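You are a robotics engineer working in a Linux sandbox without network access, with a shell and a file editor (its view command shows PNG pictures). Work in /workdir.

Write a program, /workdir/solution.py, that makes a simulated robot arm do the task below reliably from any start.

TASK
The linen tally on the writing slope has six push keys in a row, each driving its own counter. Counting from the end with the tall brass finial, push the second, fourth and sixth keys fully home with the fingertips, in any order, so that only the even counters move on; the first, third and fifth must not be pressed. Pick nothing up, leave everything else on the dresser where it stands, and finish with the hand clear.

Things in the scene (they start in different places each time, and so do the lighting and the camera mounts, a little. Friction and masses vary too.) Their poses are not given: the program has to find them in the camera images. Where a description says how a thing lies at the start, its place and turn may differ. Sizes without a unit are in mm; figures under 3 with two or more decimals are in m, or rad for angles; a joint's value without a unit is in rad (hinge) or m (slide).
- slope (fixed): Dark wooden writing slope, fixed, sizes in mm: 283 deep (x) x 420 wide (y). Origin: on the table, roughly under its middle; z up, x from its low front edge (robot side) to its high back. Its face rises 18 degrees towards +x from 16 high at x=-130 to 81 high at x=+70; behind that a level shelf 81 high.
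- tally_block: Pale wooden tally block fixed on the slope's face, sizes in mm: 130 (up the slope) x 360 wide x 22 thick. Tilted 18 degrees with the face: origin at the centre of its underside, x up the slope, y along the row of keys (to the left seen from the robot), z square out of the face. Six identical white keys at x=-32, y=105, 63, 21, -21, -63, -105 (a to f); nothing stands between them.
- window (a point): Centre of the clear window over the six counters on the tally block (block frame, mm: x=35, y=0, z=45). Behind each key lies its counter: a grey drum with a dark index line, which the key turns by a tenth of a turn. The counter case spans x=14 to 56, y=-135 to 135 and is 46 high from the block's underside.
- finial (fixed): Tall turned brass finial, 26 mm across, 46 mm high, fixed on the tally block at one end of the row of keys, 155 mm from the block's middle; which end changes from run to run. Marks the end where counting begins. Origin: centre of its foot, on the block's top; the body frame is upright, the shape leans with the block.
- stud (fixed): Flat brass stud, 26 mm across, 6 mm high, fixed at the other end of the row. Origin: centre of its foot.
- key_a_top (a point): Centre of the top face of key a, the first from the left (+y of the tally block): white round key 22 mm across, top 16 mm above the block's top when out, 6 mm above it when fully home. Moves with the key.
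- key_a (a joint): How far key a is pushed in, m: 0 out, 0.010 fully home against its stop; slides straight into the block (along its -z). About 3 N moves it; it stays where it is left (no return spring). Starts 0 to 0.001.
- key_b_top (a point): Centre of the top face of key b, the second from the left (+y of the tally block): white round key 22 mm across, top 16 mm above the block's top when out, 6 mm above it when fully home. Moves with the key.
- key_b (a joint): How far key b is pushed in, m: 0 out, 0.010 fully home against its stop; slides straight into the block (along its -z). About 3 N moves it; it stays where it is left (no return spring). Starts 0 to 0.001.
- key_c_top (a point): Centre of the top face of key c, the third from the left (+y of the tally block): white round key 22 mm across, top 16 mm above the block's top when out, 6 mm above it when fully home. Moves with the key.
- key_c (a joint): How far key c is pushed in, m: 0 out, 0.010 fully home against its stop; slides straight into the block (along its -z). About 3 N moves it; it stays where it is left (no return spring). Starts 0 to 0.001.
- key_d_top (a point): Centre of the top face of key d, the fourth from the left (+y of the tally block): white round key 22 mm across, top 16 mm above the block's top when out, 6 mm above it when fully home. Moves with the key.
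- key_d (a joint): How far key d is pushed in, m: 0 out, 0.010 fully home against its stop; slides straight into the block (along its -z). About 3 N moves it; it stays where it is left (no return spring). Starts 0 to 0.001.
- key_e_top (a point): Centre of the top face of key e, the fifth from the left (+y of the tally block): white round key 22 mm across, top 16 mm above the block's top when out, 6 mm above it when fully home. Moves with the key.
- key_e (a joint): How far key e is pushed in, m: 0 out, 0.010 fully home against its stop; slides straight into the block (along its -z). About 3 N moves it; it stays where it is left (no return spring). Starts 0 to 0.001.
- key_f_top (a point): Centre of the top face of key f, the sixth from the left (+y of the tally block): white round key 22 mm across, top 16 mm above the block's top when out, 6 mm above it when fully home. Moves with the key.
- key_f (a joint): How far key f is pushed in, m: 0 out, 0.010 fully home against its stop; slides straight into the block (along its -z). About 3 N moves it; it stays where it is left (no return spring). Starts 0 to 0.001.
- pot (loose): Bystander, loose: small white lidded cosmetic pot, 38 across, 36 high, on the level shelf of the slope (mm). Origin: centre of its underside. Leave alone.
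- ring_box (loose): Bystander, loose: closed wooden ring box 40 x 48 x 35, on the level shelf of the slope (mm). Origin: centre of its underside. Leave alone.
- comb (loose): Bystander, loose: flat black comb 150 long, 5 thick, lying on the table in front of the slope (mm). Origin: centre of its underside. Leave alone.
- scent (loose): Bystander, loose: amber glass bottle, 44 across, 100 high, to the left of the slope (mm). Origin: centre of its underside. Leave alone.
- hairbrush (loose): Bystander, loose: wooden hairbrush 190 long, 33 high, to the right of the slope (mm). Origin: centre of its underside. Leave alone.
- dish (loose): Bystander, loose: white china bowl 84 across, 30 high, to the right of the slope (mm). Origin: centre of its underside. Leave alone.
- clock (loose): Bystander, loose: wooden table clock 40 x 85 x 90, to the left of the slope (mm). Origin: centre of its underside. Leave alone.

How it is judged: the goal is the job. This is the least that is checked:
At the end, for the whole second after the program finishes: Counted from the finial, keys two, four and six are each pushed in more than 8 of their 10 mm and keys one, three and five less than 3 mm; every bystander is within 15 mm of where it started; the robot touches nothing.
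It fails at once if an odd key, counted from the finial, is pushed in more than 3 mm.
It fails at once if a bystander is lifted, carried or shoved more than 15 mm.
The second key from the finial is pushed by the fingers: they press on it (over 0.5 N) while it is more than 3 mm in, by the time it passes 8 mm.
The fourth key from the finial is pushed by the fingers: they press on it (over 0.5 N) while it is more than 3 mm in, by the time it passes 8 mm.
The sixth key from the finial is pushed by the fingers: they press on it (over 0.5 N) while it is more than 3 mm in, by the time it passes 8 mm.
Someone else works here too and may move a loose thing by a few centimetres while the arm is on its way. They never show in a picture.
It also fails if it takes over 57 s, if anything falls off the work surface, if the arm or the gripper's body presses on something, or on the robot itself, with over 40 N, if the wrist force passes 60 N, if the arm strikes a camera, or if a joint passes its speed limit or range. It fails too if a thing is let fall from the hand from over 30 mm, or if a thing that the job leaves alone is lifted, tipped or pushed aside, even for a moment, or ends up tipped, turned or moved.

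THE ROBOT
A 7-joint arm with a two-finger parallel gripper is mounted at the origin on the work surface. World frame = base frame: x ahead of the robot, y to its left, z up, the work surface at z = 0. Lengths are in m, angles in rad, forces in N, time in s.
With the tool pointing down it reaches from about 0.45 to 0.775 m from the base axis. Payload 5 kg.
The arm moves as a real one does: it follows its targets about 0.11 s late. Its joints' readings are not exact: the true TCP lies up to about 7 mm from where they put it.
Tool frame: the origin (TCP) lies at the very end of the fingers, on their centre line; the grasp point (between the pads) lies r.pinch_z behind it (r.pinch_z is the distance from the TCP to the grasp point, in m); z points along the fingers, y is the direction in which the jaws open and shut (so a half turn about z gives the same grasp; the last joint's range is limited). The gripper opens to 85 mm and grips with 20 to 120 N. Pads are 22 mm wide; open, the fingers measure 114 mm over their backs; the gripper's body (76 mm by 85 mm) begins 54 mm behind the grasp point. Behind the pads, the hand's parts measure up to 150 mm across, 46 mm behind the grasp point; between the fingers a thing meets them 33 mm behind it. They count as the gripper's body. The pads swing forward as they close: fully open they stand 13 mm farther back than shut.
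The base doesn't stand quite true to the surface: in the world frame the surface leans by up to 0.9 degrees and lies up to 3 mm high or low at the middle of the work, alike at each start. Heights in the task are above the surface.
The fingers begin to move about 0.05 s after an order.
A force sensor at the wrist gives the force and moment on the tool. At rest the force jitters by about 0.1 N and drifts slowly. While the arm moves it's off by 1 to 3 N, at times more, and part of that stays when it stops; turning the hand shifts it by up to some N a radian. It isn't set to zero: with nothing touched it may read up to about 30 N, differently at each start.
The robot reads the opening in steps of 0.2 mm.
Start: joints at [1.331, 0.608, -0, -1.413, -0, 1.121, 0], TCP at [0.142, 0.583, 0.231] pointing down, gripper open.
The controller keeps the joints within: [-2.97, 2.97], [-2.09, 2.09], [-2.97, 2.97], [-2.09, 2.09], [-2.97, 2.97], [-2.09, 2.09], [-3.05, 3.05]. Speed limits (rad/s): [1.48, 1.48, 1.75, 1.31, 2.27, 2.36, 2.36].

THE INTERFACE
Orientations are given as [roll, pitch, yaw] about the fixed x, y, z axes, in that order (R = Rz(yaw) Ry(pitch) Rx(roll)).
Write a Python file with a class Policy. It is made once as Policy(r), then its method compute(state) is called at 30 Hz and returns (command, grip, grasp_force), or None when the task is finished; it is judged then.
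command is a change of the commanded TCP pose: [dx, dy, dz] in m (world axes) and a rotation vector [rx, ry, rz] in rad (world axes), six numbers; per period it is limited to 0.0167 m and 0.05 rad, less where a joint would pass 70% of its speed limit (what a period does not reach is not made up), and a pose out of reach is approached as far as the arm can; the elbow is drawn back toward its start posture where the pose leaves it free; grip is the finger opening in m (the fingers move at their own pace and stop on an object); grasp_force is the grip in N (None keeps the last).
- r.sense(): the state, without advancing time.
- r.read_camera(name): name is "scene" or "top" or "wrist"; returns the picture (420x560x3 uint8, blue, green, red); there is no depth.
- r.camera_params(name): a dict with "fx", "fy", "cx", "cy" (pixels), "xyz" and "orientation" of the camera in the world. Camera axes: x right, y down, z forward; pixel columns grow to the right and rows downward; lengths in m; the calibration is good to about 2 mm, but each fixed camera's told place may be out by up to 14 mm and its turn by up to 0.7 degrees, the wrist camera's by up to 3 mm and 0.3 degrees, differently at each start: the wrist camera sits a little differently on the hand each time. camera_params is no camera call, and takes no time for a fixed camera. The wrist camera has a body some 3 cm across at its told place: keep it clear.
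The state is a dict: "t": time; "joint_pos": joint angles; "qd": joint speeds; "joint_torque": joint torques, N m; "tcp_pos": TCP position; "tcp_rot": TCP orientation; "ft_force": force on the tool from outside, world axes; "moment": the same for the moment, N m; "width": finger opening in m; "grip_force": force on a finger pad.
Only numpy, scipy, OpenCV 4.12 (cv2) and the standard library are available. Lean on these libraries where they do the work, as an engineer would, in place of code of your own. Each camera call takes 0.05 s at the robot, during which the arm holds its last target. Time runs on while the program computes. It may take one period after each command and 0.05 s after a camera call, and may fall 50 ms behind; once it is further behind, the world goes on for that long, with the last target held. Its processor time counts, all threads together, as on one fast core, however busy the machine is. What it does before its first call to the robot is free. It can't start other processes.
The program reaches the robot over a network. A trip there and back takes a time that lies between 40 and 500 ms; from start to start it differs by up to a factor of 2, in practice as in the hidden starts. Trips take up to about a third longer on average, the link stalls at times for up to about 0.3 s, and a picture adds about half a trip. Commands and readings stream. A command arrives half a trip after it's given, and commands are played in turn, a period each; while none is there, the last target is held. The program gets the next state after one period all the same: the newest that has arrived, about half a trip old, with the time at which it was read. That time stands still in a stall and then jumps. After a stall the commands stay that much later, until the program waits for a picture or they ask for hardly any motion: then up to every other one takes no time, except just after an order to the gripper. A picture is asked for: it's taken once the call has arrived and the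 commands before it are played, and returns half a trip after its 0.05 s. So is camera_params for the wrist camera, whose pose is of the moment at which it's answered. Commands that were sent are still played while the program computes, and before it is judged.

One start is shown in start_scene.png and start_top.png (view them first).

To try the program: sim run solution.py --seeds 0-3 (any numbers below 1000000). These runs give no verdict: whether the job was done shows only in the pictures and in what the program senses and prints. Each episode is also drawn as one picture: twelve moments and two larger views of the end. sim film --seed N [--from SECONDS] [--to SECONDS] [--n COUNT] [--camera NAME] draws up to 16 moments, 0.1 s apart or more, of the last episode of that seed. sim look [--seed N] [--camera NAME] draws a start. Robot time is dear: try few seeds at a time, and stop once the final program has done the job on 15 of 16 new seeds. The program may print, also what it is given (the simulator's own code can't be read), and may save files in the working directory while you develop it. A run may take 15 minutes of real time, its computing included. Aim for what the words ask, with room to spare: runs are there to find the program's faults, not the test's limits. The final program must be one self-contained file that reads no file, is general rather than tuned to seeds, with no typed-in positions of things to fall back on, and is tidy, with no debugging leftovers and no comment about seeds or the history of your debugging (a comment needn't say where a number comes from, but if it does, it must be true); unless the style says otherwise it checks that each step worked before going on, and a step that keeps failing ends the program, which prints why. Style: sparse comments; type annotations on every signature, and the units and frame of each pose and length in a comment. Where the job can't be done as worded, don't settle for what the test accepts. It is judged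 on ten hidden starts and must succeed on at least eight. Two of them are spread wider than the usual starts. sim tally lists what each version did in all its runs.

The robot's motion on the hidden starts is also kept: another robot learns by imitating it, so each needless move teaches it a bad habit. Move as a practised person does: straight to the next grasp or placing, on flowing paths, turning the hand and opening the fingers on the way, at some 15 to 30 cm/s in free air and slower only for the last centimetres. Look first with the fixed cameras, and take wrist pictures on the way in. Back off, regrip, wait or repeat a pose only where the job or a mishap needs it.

View /workdir/start_scene.png

View /workdir/start_top.png

```bash
cd /workdir; ls -la; sim --help; sim run --help; sim look --help; sim film --help; python3 -V
```

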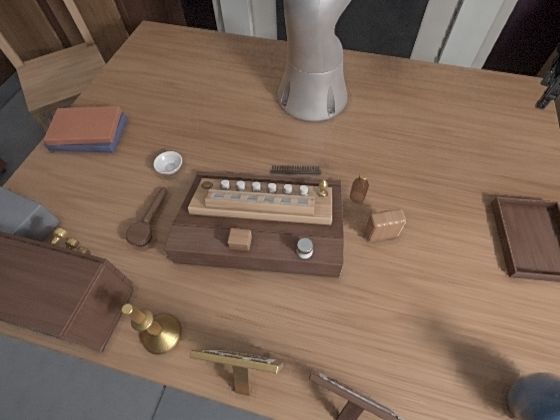

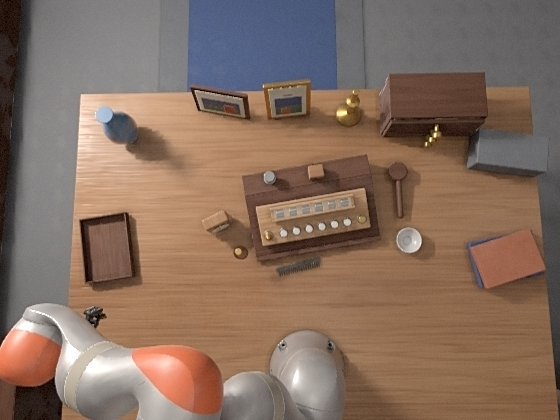

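```text
total 628
drwxr-xr-x  3 agent agent   4096 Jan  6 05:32 .
drwxr-xr-x 23 root  root    4096 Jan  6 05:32 ..
drwxr-xr-x  2 agent agent   4096 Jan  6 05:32 pics
-rw-r--r--  1 agent agent 305582 Jan  1  1970 start_scene.png
-rw-r--r--  1 agent agent 319896 Jan  1  1970 start_top.png
usage: sim [-h] {run,look,film,tally} ...

positional arguments:
  {run,look,film,tally}

options:
  -h, --help            show this help message and exit
usage: sim run [-h] [--seeds SEEDS] [--film] program

positional arguments:
  program

options:
  -h, --help     show this help message and exit
  --seeds SEEDS
  --film
usage: sim look [-h] [--seed SEED] [--camera CAMERA]

options:
  -h, --help       show this help message and exit
  --seed SEED
  --camera CAMERA
usage: sim film [-h] [--seed SEED] [--from START] [--to STOP] [--n N]
                [--camera CAMERA]

options:
  -h, --help       show this help message and exit
  --seed SEED
  --from START
  --to STOP
  --n N
  --camera CAMERA
Python 3.13.15
```

```bash
cd /workdir; mkdir -p data; cat > probe.py <<'E'
import numpy as np, cv2, pickle, time
class Policy:
    def __init__(s, r):
        s.r=r
        st=r.sense(); print(st, r.pinch_z, [a for a in dir(r) if a[0]!='_'])
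        d={}
        for n in ('top','scene','wrist'):
            d[n]=(r.read_camera(n), r.camera_params(n)); print(n,d[n][1], r.sense()['t'])
        pickle.dump((st,d),open('data/p_%d.pkl'%time.time_ns(),'wb'))
    def compute(s,st):
        return None
E
sim run probe.py --seeds 0-3; ls data pics; sim look --seed 5 --camera top
```

```text
seed 0: ran (3.53 s)
  peaks (forces smoothed over 0.04 s; joint_speed as a share of its limit): {'wrist_N': 0.02, 'joint_speed': 0.0}
  printed:
    {'t': 0.0, 'joint_pos': array([ 1.33099892e+00,  6.07799654e-01,  2.16116431e-06, -1.41319910e+00,
           -3.15763757e-08,  1.12059564e+00,  2.20915464e-06]), 'qd': array([-0.00209564, -0.00100325, -0.00150926, -0.00023861,  0.00077639,
            0.00312714,  0.00033761]), 'joint_torque': array([ 3.33537832e-01, -5.85921822e+01, -3.39141463e-01,  2.37767910e+01,
           -6.30813986e-01,  2.52279468e-02,  5.35120313e-02]), 'tcp_pos': array([0.14249979, 0.58282163, 0.23132163]), 'tcp_rot': array([-3.14159145e+00,  1.74462297e-06,  1.33099850e+00]), 'ft_force': array([ 2.55206965,  4.58594323, -7.66109681]), 'moment': array([ 0.11672022, -0.15153069, -0.05297284]), 'grip_force': 0.0, 'width': 0.085484} 0.0187 ['IKError', 'camera_params', 'pinch_z', 'read_camera', 'sense']
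    top {'fx': 443.6536466529503, 'fy': 443.6536466529503, 'cx': 285.4012097164454, 'cy': 211.8835286921309, 'xyz': array([0.28982641, 0.02453529, 1.4862202 ]), 'orientation': array([-2.97240236,  0.01035109, -1.58374999])} 0.45
    scene {'fx': 347.2276140143706, 'fy': 347.2276140143706, 'cx': 283.63029056239947, 'cy': 207.8470037082726, 'xyz': array([0.93500168, 0.17220443, 0.86705119]), 'orientation': array([-2.62603811, -0.0194726 ,  1.88058861])} 1.0583
    wrist {'fx': 324.3786397769571, 'fy': 324.3786397769571, 'cx': 283.48572921446157, 'cy': 211.34271133228623, 'xyz': array([0.1403805 , 0.66851104, 0.3747351 ]), 'orientation': array([ 2.81239548e+00, -6.67997083e-04, -2.39533455e-01])} 2.0417
seed 1: ran (2.68 s)
  peaks (forces smoothed over 0.04 s; joint_speed as a share of its limit): {'wrist_N': 0.02, 'joint_speed': 0.0}
  printed:
    {'t': 0.0, 'joint_pos': array([ 1.33100022e+00,  6.07800842e-01,  3.53222586e-07, -1.41320039e+00,
            3.34640030e-07,  1.12059907e+00, -3.53269998e-07]), 'qd': array([-0.00180177, -0.00025695,  0.00232476,  0.00149987,  0.00102864,
            0.00160175,  0.00091334]), 'joint_torque': array([ 3.41379391e-01, -5.85338336e+01, -3.11091142e-01,  2.38462485e+01,
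           -5.78837754e-01,  4.76379146e-02,  5.25984485e-02]), 'tcp_pos': array([0.14249951, 0.58281985, 0.23132045]), 'tcp_rot': array([-3.14159215e+00,  7.65217337e-06,  1.33100072e+00]), 'ft_force': array([ 0.59475397, -4.59945213, -1.98165664]), 'moment': array([-0.04944787,  0.00893428, -0.04630507]), 'grip_force': 0.0, 'width': 0.085484} 0.0187 ['IKError', 'camera_params', 'pinch_z', 'read_camera', 'sense']
    top {'fx': 443.6536466529503, 'fy': 443.6536466529503, 'cx': 285.4012097164454, 'cy': 211.8835286921309, 'xyz': array([0.262286  , 0.03797178, 1.50080863]), 'orientation': array([-2.96513112,  0.02107278, -1.59029284])} 0.275
    scene {'fx': 347.2276140143706, 'fy': 347.2276140143706, 'cx': 283.63029056239947, 'cy': 207.8470037082726, 'xyz': array([0.94169723, 0.15361825, 0.82087643]), 'orientation': array([-2.61774554, -0.01682097,  1.81553273])} 0.6667
    wrist {'fx': 324.3786397769571, 'fy': 324.3786397769571, 'cx': 283.48572921446157, 'cy': 211.34271133228623, 'xyz': array([0.14038262, 0.66850993, 0.37473097]), 'orientation': array([ 2.81239544e+00, -6.68044703e-04, -2.39533324e-01])} 1.275
seed 2: ran (2.94 s)
  peaks (forces smoothed over 0.04 s; joint_speed as a share of its limit): {'wrist_N': 0.02, 'joint_speed': 0.0}
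  printed:
    {'t': 0.0, 'joint_pos': array([ 1.33100197e+00,  6.07800886e-01,  1.18701310e-06, -1.41319923e+00,
           -1.07580951e-06,  1.12060011e+00,  5.10701459e-07]), 'qd': array([ 0.00116666,  0.00054485,  0.00135934, -0.00170366,  0.00078057,
            0.00057637,  0.00029215]), 'joint_torque': array([ 3.32485200e-01, -5.85873910e+01, -3.98297806e-01,  2.37761545e+01,
           -6.14828752e-01,  2.91879863e-02, -9.60125376e-03]), 'tcp_pos': array([0.14249846, 0.58282036, 0.23132084]), 'tcp_rot': array([3.14159236e+00, 7.56707506e-06, 1.33100290e+00]), 'ft_force': array([-0.19366483, -1.56560033, -6.63510035]), 'moment': array([ 0.04787839,  0.09683133, -0.02511144]), 'grip_force': 0.0, 'width': 0.085484} 0.0187 ['IKError', 'camera_params', 'pinch_z', 'read_camera', 'sense']
    top {'fx': 443.6536466529503, 'fy': 443.6536466529503, 'cx': 285.4012097164454, 'cy': 211.8835286921309, 'xyz': array([0.28059069, 0.0509479 , 1.5153708 ]), 'orientation': array([-2.96442436, -0.00990138, -1.55779238])} 0.3167
    scene {'fx': 347.2276140143706, 'fy': 347.2276140143706, 'cx': 283.63029056239947, 'cy': 207.8470037082726, 'xyz': array([0.95195709, 0.18504153, 0.84518536]), 'orientation': array([-2.61556918e+00, -2.44240581e-03,  1.89286137e+00])} 0.775
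    wrist {'fx': 324.3786397769571, 'fy': 324.3786397769571, 'cx': 283.48572921446157, 'cy': 211.34271133228623, 'xyz': array([0.14038779, 0.66851456, 0.37472638]), 'orientation': array([ 2.81239550e+00, -6.67876397e-04, -2.39533106e-01])} 1.5083
seed 3: ran (2.73 s)
  peaks (forces smoothed over 0.04 s; joint_speed as a share of its limit): {'wrist_N': 0.02, 'joint_speed': 0.0}
  printed:
    {'t': 0.0, 'joint_pos': array([ 1.33100071e+00,  6.07800653e-01, -1.07821155e-07, -1.41319937e+00,
            2.07945372e-06,  1.12059839e+00,  9.19492524e-07]), 'qd': array([ 1.17683485e-04,  9.41466186e-04, -2.41543510e-04, -1.23576372e-03,
           -1.93032902e-04, -1.14636480e-03,  3.00845425e-05]), 'joint_torque': array([  0.39172428, -58.56247411,  -0.36783462,  23.72286747,
            -0.61634571,   0.063055  ,   0.06477606]), 'tcp_pos': array([0.14249919, 0.58282067, 0.23132093]), 'tcp_rot': array([-3.14159084e+00,  5.75799700e-06,  1.33099880e+00]), 'ft_force': array([2.23376907, 0.14584561, 0.51101798]), 'moment': array([ 0.00422946, -0.03234367, -0.01923343]), 'grip_force': 0.0, 'width': 0.085484} 0.0187 ['IKError', 'camera_params', 'pinch_z', 'read_camera', 'sense']
    top {'fx': 443.6536466529503, 'fy': 443.6536466529503, 'cx': 285.4012097164454, 'cy': 211.8835286921309, 'xyz': array([0.29269725, 0.03465626, 1.51453581]), 'orientation': array([-2.99276895,  0.01033361, -1.54722701])} 0.2667
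    scene {'fx': 347.2276140143706, 'fy': 347.2276140143706, 'cx': 283.63029056239947, 'cy': 207.8470037082726, 'xyz': array([0.95376686, 0.17138849, 0.84691153]), 'orientation': array([-2.62024757e+00,  2.02219692e-04,  1.87023068e+00])} 0.675
    wrist {'fx': 324.3786397769571, 'fy': 324.3786397769571, 'cx': 283.48572921446157, 'cy': 211.34271133228623, 'xyz': array([0.14038263, 0.6685118 , 0.37473242]), 'orientation': array([ 2.81239569e+00, -6.68049421e-04, -2.39533368e-01])} 1.3167
4 run
data:
p_1799213547980323361.pkl
p_1799213547986162691.pkl
p_1799213548202217058.pkl
p_1799213548287219663.pkl

pics:
picture: /workdir/pics/look_1.png
```

```bash
cd /workdir; cat > v.py <<'E'
import pickle,glob,cv2,numpy as np
rows=[]
for f in sorted(glob.glob('data/p_*.pkl')):
    st,d=pickle.load(open(f,'rb'))
    print(d['top'][1]['xyz'])
    rows.append(np.hstack([cv2.resize(d['top'][0][130:290,200:420],None,fx=3,fy=3,interpolation=cv2.INTER_CUBIC),cv2.resize(d['scene'][0][130:290,150:370],None,fx=3,fy=3,interpolation=cv2.INTER_CUBIC),cv2.resize(d['wrist'][0],(640,480))]))
cv2.imwrite('v.png',np.vstack(rows))
E
python3 v.py
```

View /workdir/v.png

```text
[0.262286   0.03797178 1.50080863]
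[0.29269725 0.03465626 1.51453581]
[0.28059069 0.0509479  1.5153708 ]
[0.28982641 0.02453529 1.4862202 ]
```

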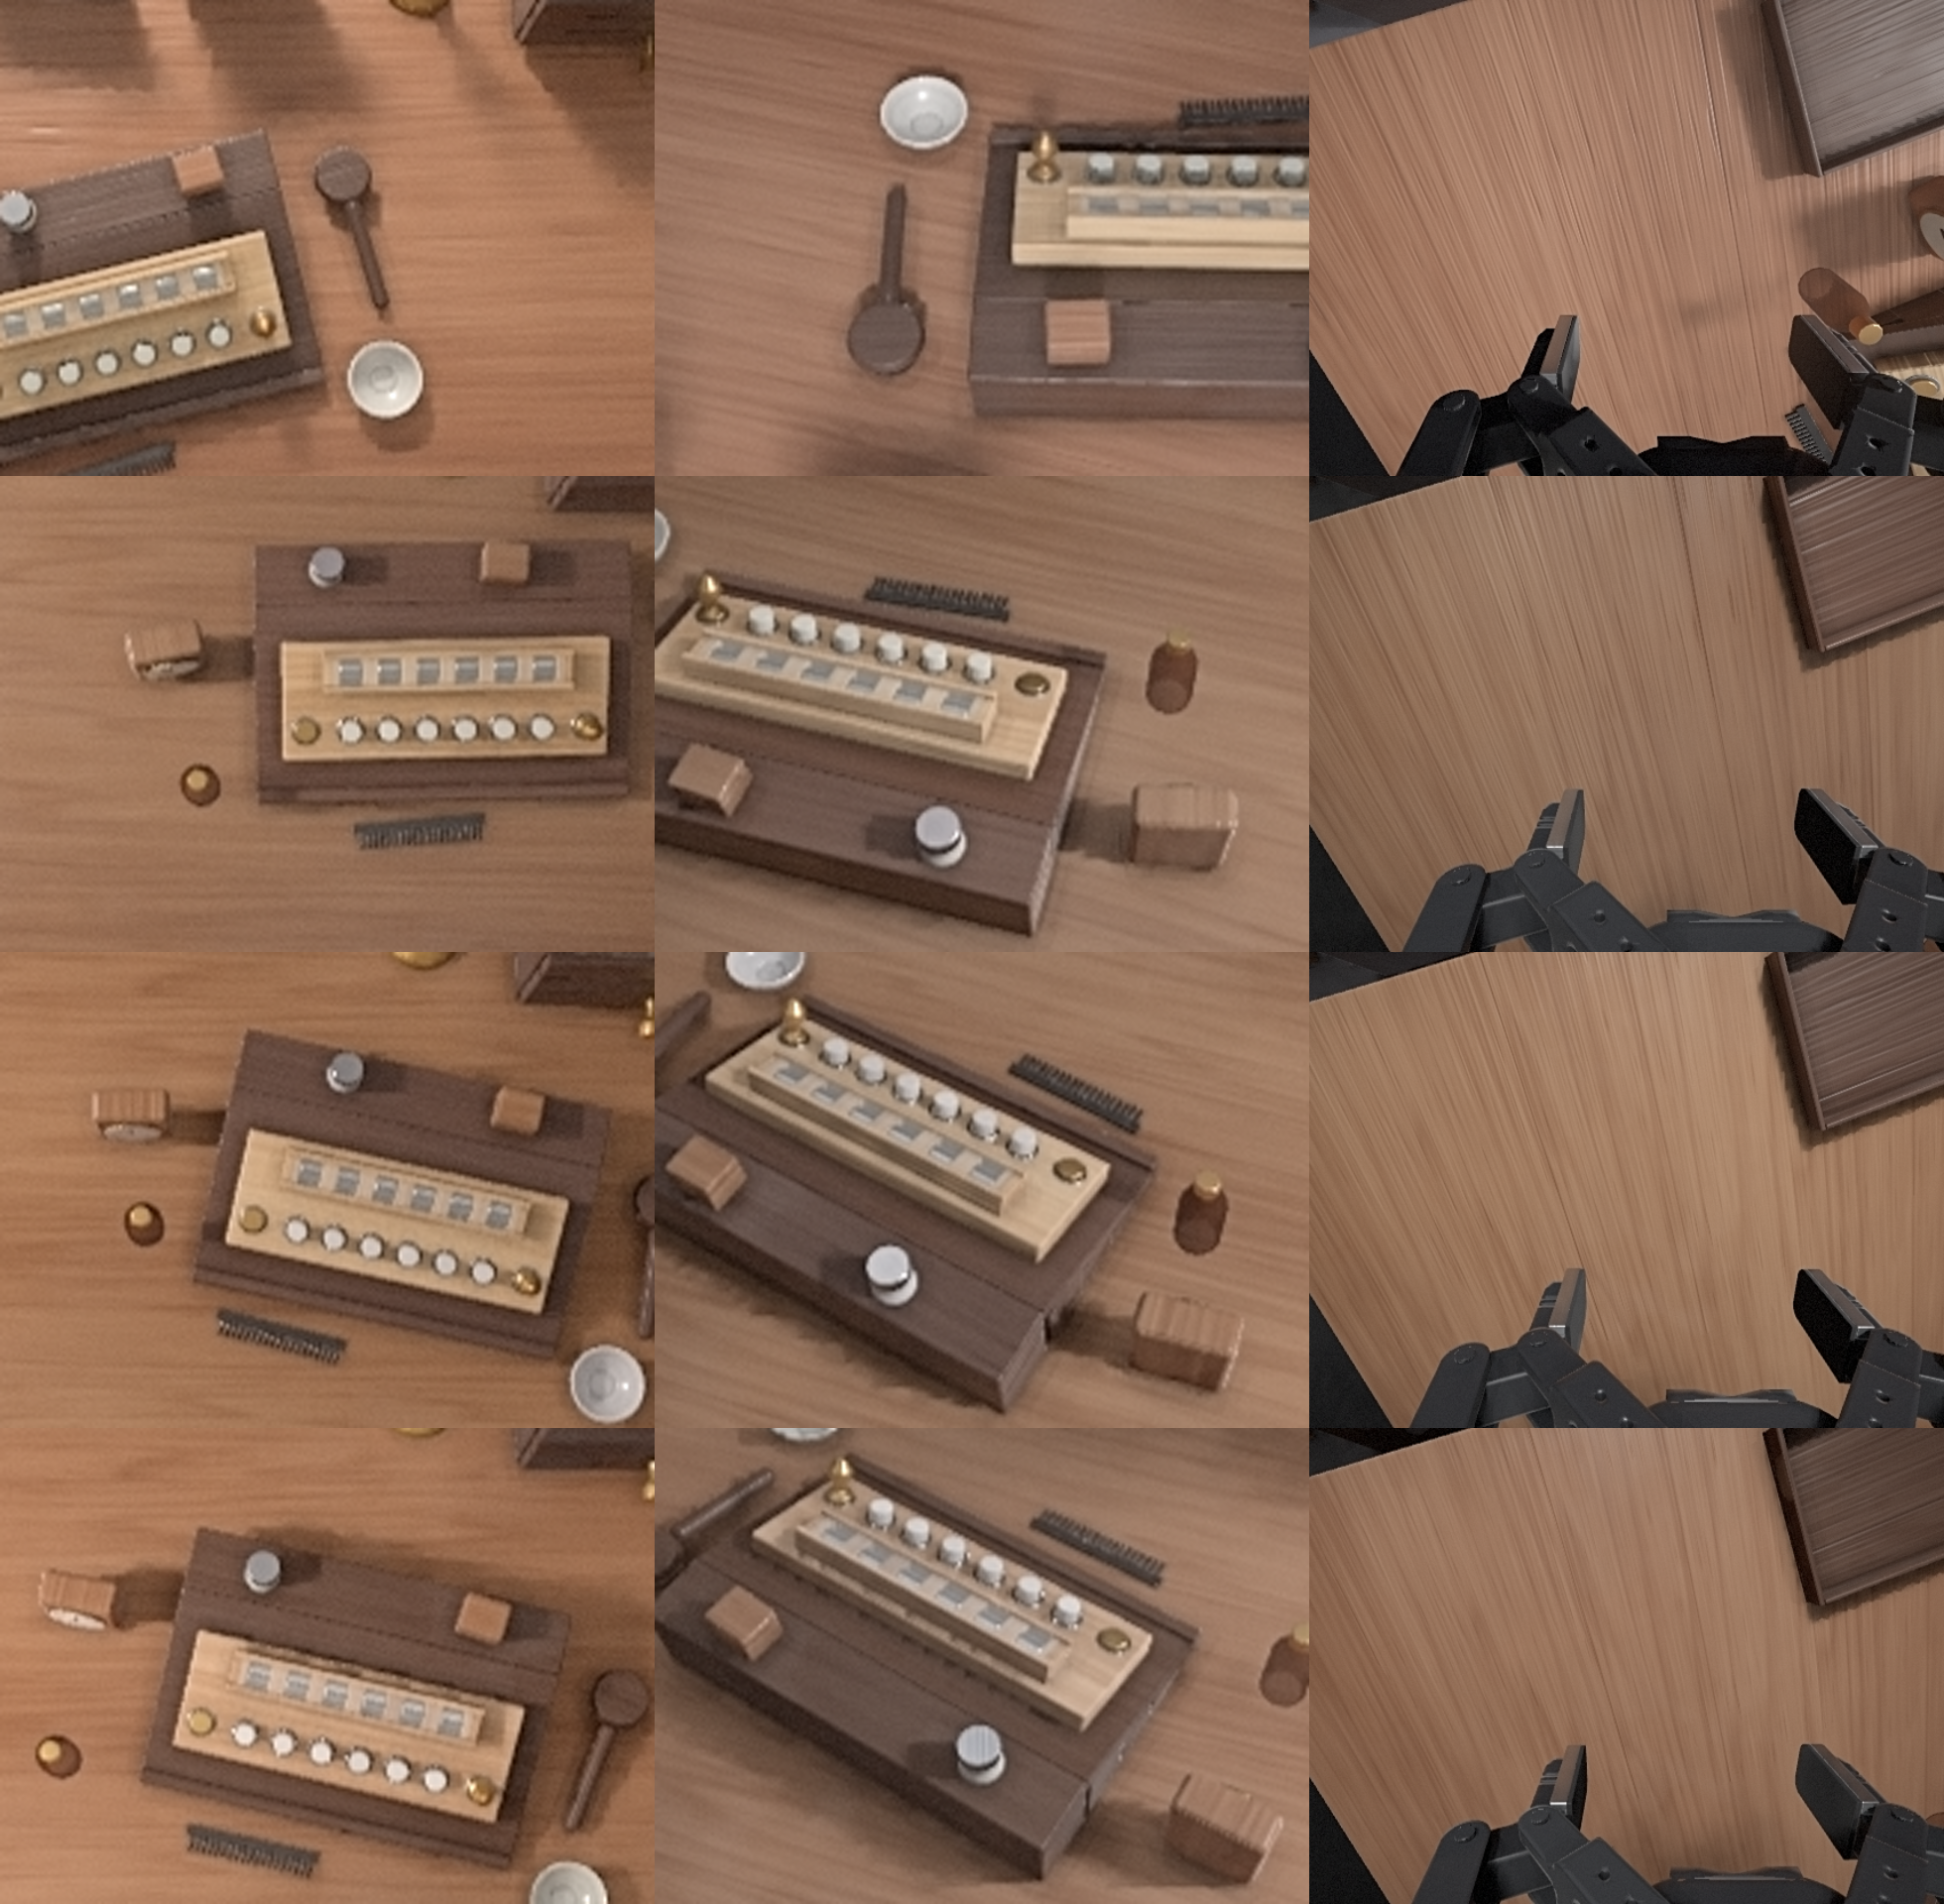

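```bash
cd /workdir; cat > t1.py <<'E'
import pickle,glob,cv2,numpy as np
from scipy.spatial.transform import Rotation as Ro
rows=[]
for f in sorted(glob.glob('data/p_*.pkl')):
    st,d=pickle.load(open(f,'rb'))
    row=[]
    for n in('top','scene'):
        im,c=d[n]
        R=Ro.from_euler('xyz',c['orientation']).as_matrix()
        K=np.array([[c['fx'],0,c['cx']],[0,c['fy'],c['cy']],[0,0,1]])
        s=.001
        H=K@R.T@np.c_[[0,-s,0],[-s,0,0],np.array([.8,.4,.075])-c['xyz']]
        w=cv2.warpPerspective(im,H,(800,450),flags=cv2.WARP_INVERSE_MAP|cv2.INTER_CUBIC)
        for k in range(0,800,100): cv2.line(w,(k,0),(k,450),(255,0,0));cv2.line(w,(0,k),(800,k),(255,0,0))
        row.append(w)
    rows.append(np.hstack(row))
cv2.imwrite('v.png',np.vstack(rows))
E
python3 t1.py; for s in 6 7 8 9 10 11; do sim look --seed $s --camera top; done; python3 -c "
import cv2,glob
for f in glob.glob('/workdir/pics/*'): print(f,cv2.imread(f).shape)"
```

View /workdir/v.png

```text
picture: /workdir/pics/look_2.png
picture: /workdir/pics/look_3.png
picture: /workdir/pics/look_4.png
picture: /workdir/pics/look_5.png
picture: /workdir/pics/look_6.png
picture: /workdir/pics/look_7.png
/workdir/pics/look_5.png (420, 560, 3)
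/workdir/pics/look_4.png (420, 560, 3)
/workdir/pics/look_3.png (420, 560, 3)
/workdir/pics/look_6.png (420, 560, 3)
/workdir/pics/look_7.png (420, 560, 3)
/workdir/pics/look_1.png (420, 560, 3)
/workdir/pics/look_2.png (420, 560, 3)
```

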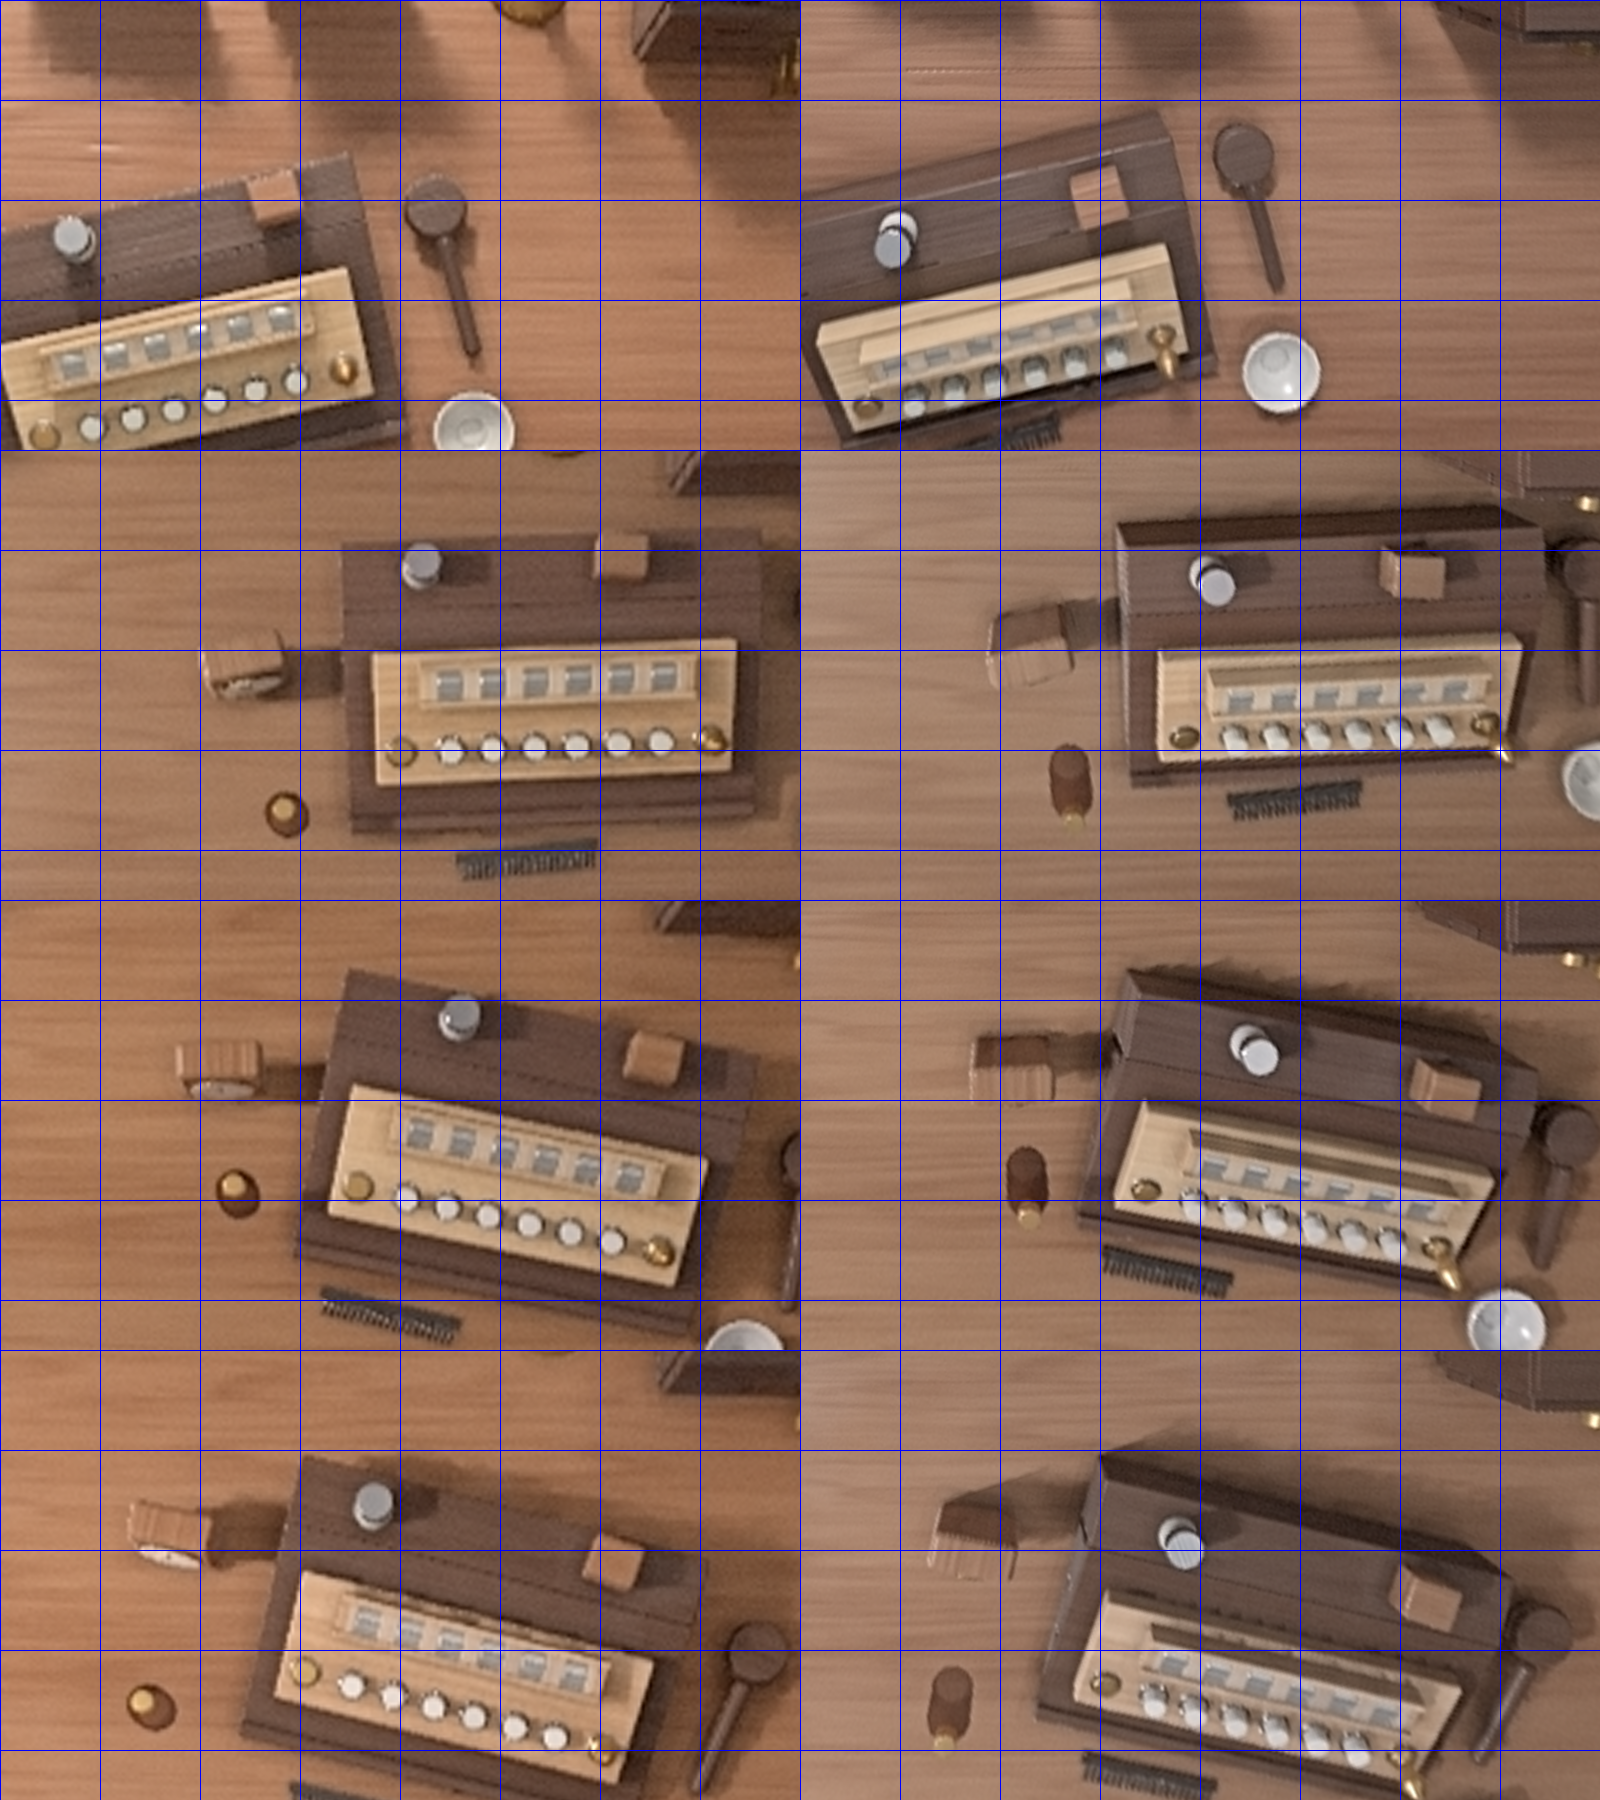

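```bash
cd /workdir; cat > base.py <<'E'
from __future__ import annotations

from dataclasses import dataclass
from typing import Any, Callable, Generator

import cv2
import numpy as np
from scipy.ndimage import map_coordinates, maximum_filter
from scipy.optimize import least_squares
from scipy.spatial.transform import Rotation, Slerp

DT = 1 / 30
SLOPE = np.radians(18)
KEY_Y = np.array([0.105, 0.063, 0.021, -0.021, -0.063, -0.105])
KEY_HEIGHT = 0.075

@dataclass
class Frame:
    pos: np.ndarray
    rot: Rotation
    def world(self, p): return self.pos + self.rot.apply(p)
    def local(self, p): return self.rot.inv().apply(p - self.pos)

def row_frame(pos, yaw):
    return Frame(np.array(pos), Rotation.from_euler("xyz", [0, -SLOPE, yaw]))

class View:
    def __init__(self, image, p):
        self.image = image
        self.pose = Frame(np.array(p["xyz"]), Rotation.from_euler("xyz", p["orientation"]))
        self.K = np.array([[p["fx"], 0, p["cx"]], [0, p["fy"], p["cy"]], [0, 0, 1]])
    def project(self, pts):
        q = self.pose.local(pts) @ self.K.T
        return q[..., :2] / q[..., 2:]
    def rectify(self, plane, half, step):
        axes = plane.rot.as_matrix()
        corner = plane.world([-half[0], -half[1], 0])
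        H = self.K @ self.pose.rot.inv().as_matrix() @ np.column_stack([axes[:, 1]*step, axes[:, 0]*step, corner - self.pose.pos])
        size = (round(2*half[1]/step), round(2*half[0]/step))
        return cv2.warpPerspective(self.image, H, size, flags=cv2.WARP_INVERSE_MAP | cv2.INTER_LINEAR, borderMode=cv2.BORDER_REPLICATE)

def find_row(view, plane, half, dbg=False):
    step = 0.002
    white = view.rectify(plane, half, step).min(axis=2).astype(np.float32)
    spot = cv2.GaussianBlur(white, (0, 0), 0.005/step) - cv2.GaussianBlur(white, (0, 0), 0.011/step)
    peaks = np.argwhere((spot == maximum_filter(spot, 9)) & (spot > 5))
    gap = peaks[:, None] - peaks[None]
    i, j = np.nonzero((np.abs(np.linalg.norm(gap, axis=2)*step/0.21 - 1) < 0.12) & (gap[..., 1] > np.abs(gap[..., 0])*0.5))
    rows = peaks[i, None] - np.linspace(0, 1, 6)[:, None]*gap[i, j][:, None]
    score = map_coordinates(spot, rows.transpose(2, 0, 1), order=1).min(axis=1)
    o=np.argsort(-score)
    if dbg: print(len(peaks), [(round(float(score[k]),1), rows[k].mean(0)) for k in o[:3]])
    xy = rows[o[0]]*step - half
    return plane.world(np.column_stack([xy, np.zeros(6)]))

def row_from(keys):
    d = keys[0]-keys[-1]
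    return row_frame(keys.mean(0), np.arctan2(-d[0], d[1]))
TABLE=Frame(np.array([.55,0,KEY_HEIGHT]),Rotation.identity())
E
cat > t2.py <<'E'
from base import *
import pickle,glob,time
for f in sorted(glob.glob('data/p_*.pkl')):
    st,d=pickle.load(open(f,'rb'))
    for n in ('top','scene'):
        t=time.time();k=find_row(View(*d[n]),TABLE,np.array([.35,.55]),1); r=row_from(k); print(n,r.pos,r.rot.as_euler('xyz',degrees=True)[2],time.time()-t)
for f in sorted(glob.glob('pics/look*'))+['start_top.png']:
    r=row_from(find_row(View(cv2.imread(f),d['top'][1]),TABLE,np.array([.35,.55]),1));print(r.pos,r.rot.as_euler('xyz',degrees=True)[2])
E
python3 t2.py
cat base.py > probe.py; cat >> probe.py <<'E'
import pickle,time
class Policy:
    def __init__(s,r):
        s.r=r; s.st=r.sense(); s.pos=s.st['tcp_pos'].copy(); s.rot=Rotation.from_euler('xyz',s.st['tcp_rot']); s.g=s.run(); s.log=[]; s.d={}
    def compute(s,st):
        s.st=st; s.log.append((st,s.pos.copy()))
        try: p,R=next(s.g)
        except StopIteration:
            pickle.dump((s.log,s.d),open('data/q_%d.pkl'%time.time_ns(),'wb')); return None
        c=np.r_[p-s.pos,(R*s.rot.inv()).as_rotvec()]; s.pos=p; s.rot=R
        return c,0.0,60
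    def shot(s,n,k):
        im=s.r.read_camera(n); st=s.r.sense(); s.d[k]=(im,s.r.camera_params(n)); s.d[k+'_st']=(st,s.r.sense()); return View(*s.d[k])
    def go(s,p,R,T,polar=False):
        p0=s.pos; sl=Slerp([0,1],Rotation.concatenate([s.rot,R])); n=int(T*30)
        for i in range(1,n+1):
            u=i/n; u=u**3*(10-15*u+6*u*u); q=p0+(p-p0)*u
            if polar: q[:2]*=(np.hypot(*p0[:2])*(1-u)+u*np.hypot(*p[:2]))/np.hypot(*q[:2])
            yield q,sl(u)
    def run(s):
        row=row_from(find_row(s.shot('top','top'),TABLE,np.array([.35,.55]))); s.shot('scene','scene')
        yaw=row.rot.as_euler('xyz')[2]
        R=Rotation.from_euler('xyz',[np.pi,0,yaw])
        yield from s.go(row.world([0,.06,0])+[0,0,.13],R,3,True)
        v=s.shot('wrist','w1')
        row=row_from(find_row(v,row,np.array([.05,.2]))); s.d['row']=(row.pos,yaw); print(row.pos)
        tip=R.apply([.011,0,0]); n=row.rot.apply([0,0,1])
        k=row.world([0,.063,0])-tip
        yield from s.go(k+n*.06,R,1)
        s.shot('wrist','w2')
        yield from s.go(k+n*.012,R,1)
        for i in range(20): yield s.pos,s.rot
        f0=s.st['ft_force']
        for i in range(300):
            if (s.st['ft_force']-f0)@n>12: break
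            yield s.pos-n*.003/30,R
        for i in range(20): yield s.pos,s.rot
        yield from s.go(k+n*.02,R,.7)
        yield from s.go(row.world([0,0,0])+[0,0,.13],R,1)
        s.shot('wrist','w3')
E
sim run probe.py --seeds 1,3
```

```text
205 [(41.5, array([ 97.5, 378. ])), (13.1, array([136.5, 423. ])), (13.0, array([151. , 358.5]))]
top [0.395 0.206 0.075] 12.707113501316572 0.011998176574707031
145 [(49.1, array([108. , 367.5])), (19.6, array([152., 388.])), (19.3, array([161.5, 347. ]))]
scene [0.416 0.185 0.075] 13.366930696316848 0.009526968002319336
136 [(41.3, array([151. , 197.5])), (15.1, array([153.5, 178. ])), (11.6, array([184. , 164.5]))]
top [ 0.502 -0.155  0.075] 2.1816414035514526 0.009864568710327148
152 [(45.0, array([154., 206.])), (25.5, array([152., 225.])), (23.7, array([151. , 243.5]))]
scene [ 0.508 -0.138  0.075] 3.366460663429804 0.009688377380371094
150 [(39.3, array([139.5, 221. ])), (17.2, array([135.5, 254. ])), (15.9, array([122.5, 192. ]))]
top [ 0.479 -0.108  0.075] -11.633633998940415 0.009421825408935547
154 [(41.6, array([134., 228.])), (27.9, array([136.5, 247. ])), (26.0, array([141., 266.]))]
scene [ 0.468 -0.094  0.075] -11.309932474020217 0.009014129638671875
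147 [(47.9, array([119. , 248.5])), (21.2, array([115., 229.])), (12.2, array([100.5, 220.5]))]
top [ 0.438 -0.053  0.075] -14.435974978975214 0.009719371795654297
145 [(46.9, array([108.5, 247. ])), (23.9, array([112., 268.])), (21.1, array([136. , 236.5]))]
scene [ 0.417 -0.056  0.075] -13.771599717082417 0.009494543075561523
190 [(45.3, array([198. , 337.5])), (17.5, array([197. , 316.5])), (14.7, array([188. , 359.5]))]
[0.596 0.125 0.075] -6.645278210274428
120 [(30.6, array([122.5, 299. ])), (13.8, array([109.5, 269.5])), (12.8, array([115. , 331.5]))]
[0.445 0.048 0.075] -4.94596654710416
155 [(48.2, array([178. , 338.5])), (20.2, array([175.5, 319.5])), (12.5, array([204. , 302.5]))]
[0.556 0.127 0.075] -9.912751446723847
149 [(34.0, array([164.5, 286.5])), (21.2, array([156.5, 254. ])), (20.7, array([150. , 316.5]))]
[0.529 0.023 0.075] 6.095861544595823
189 [(39.0, array([133.5, 266.5])), (19.4, array([125.5, 244.5])), (19.4, array([122.5, 264.5]))]
[ 0.467 -0.017  0.075] 8.447527247908473
148 [(37.5, array([188., 239.])), (17.7, array([174. , 230.5])), (17.4, array([183.5, 272. ]))]
[ 0.576 -0.072  0.075] -12.407418527400758
156 [(42.5, array([151., 250.])), (15.1, array([147.5, 283. ])), (14.4, array([143.5, 265. ]))]
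[ 0.502 -0.05   0.075] -13.495733280795797
189 [(48.8, array([140., 246.])), (12.5, array([144.5, 225.5])), (10.9, array([167.5, 240. ]))]
[ 0.48  -0.058  0.075] 8.91492695714786
seed 1: ran (20.76 s)
  peaks (forces smoothed over 0.04 s; joint_speed as a share of its limit): {'wrist_N': 42.05, 'joint_speed': 0.26}
  printed:
    [0.40059497 0.18983478 0.07561803]
seed 3: ran (22.1 s)
  peaks (forces smoothed over 0.04 s; joint_speed as a share of its limit): {'wrist_N': 1.66, 'joint_speed': 0.5}
  printed:
    [ 0.50032635 -0.13604998  0.07469098]
seed 1 drawn, picture: /workdir/pics/film_6_1.png
seed 3 drawn, picture: /workdir/pics/film_6_3.png
2 run
```

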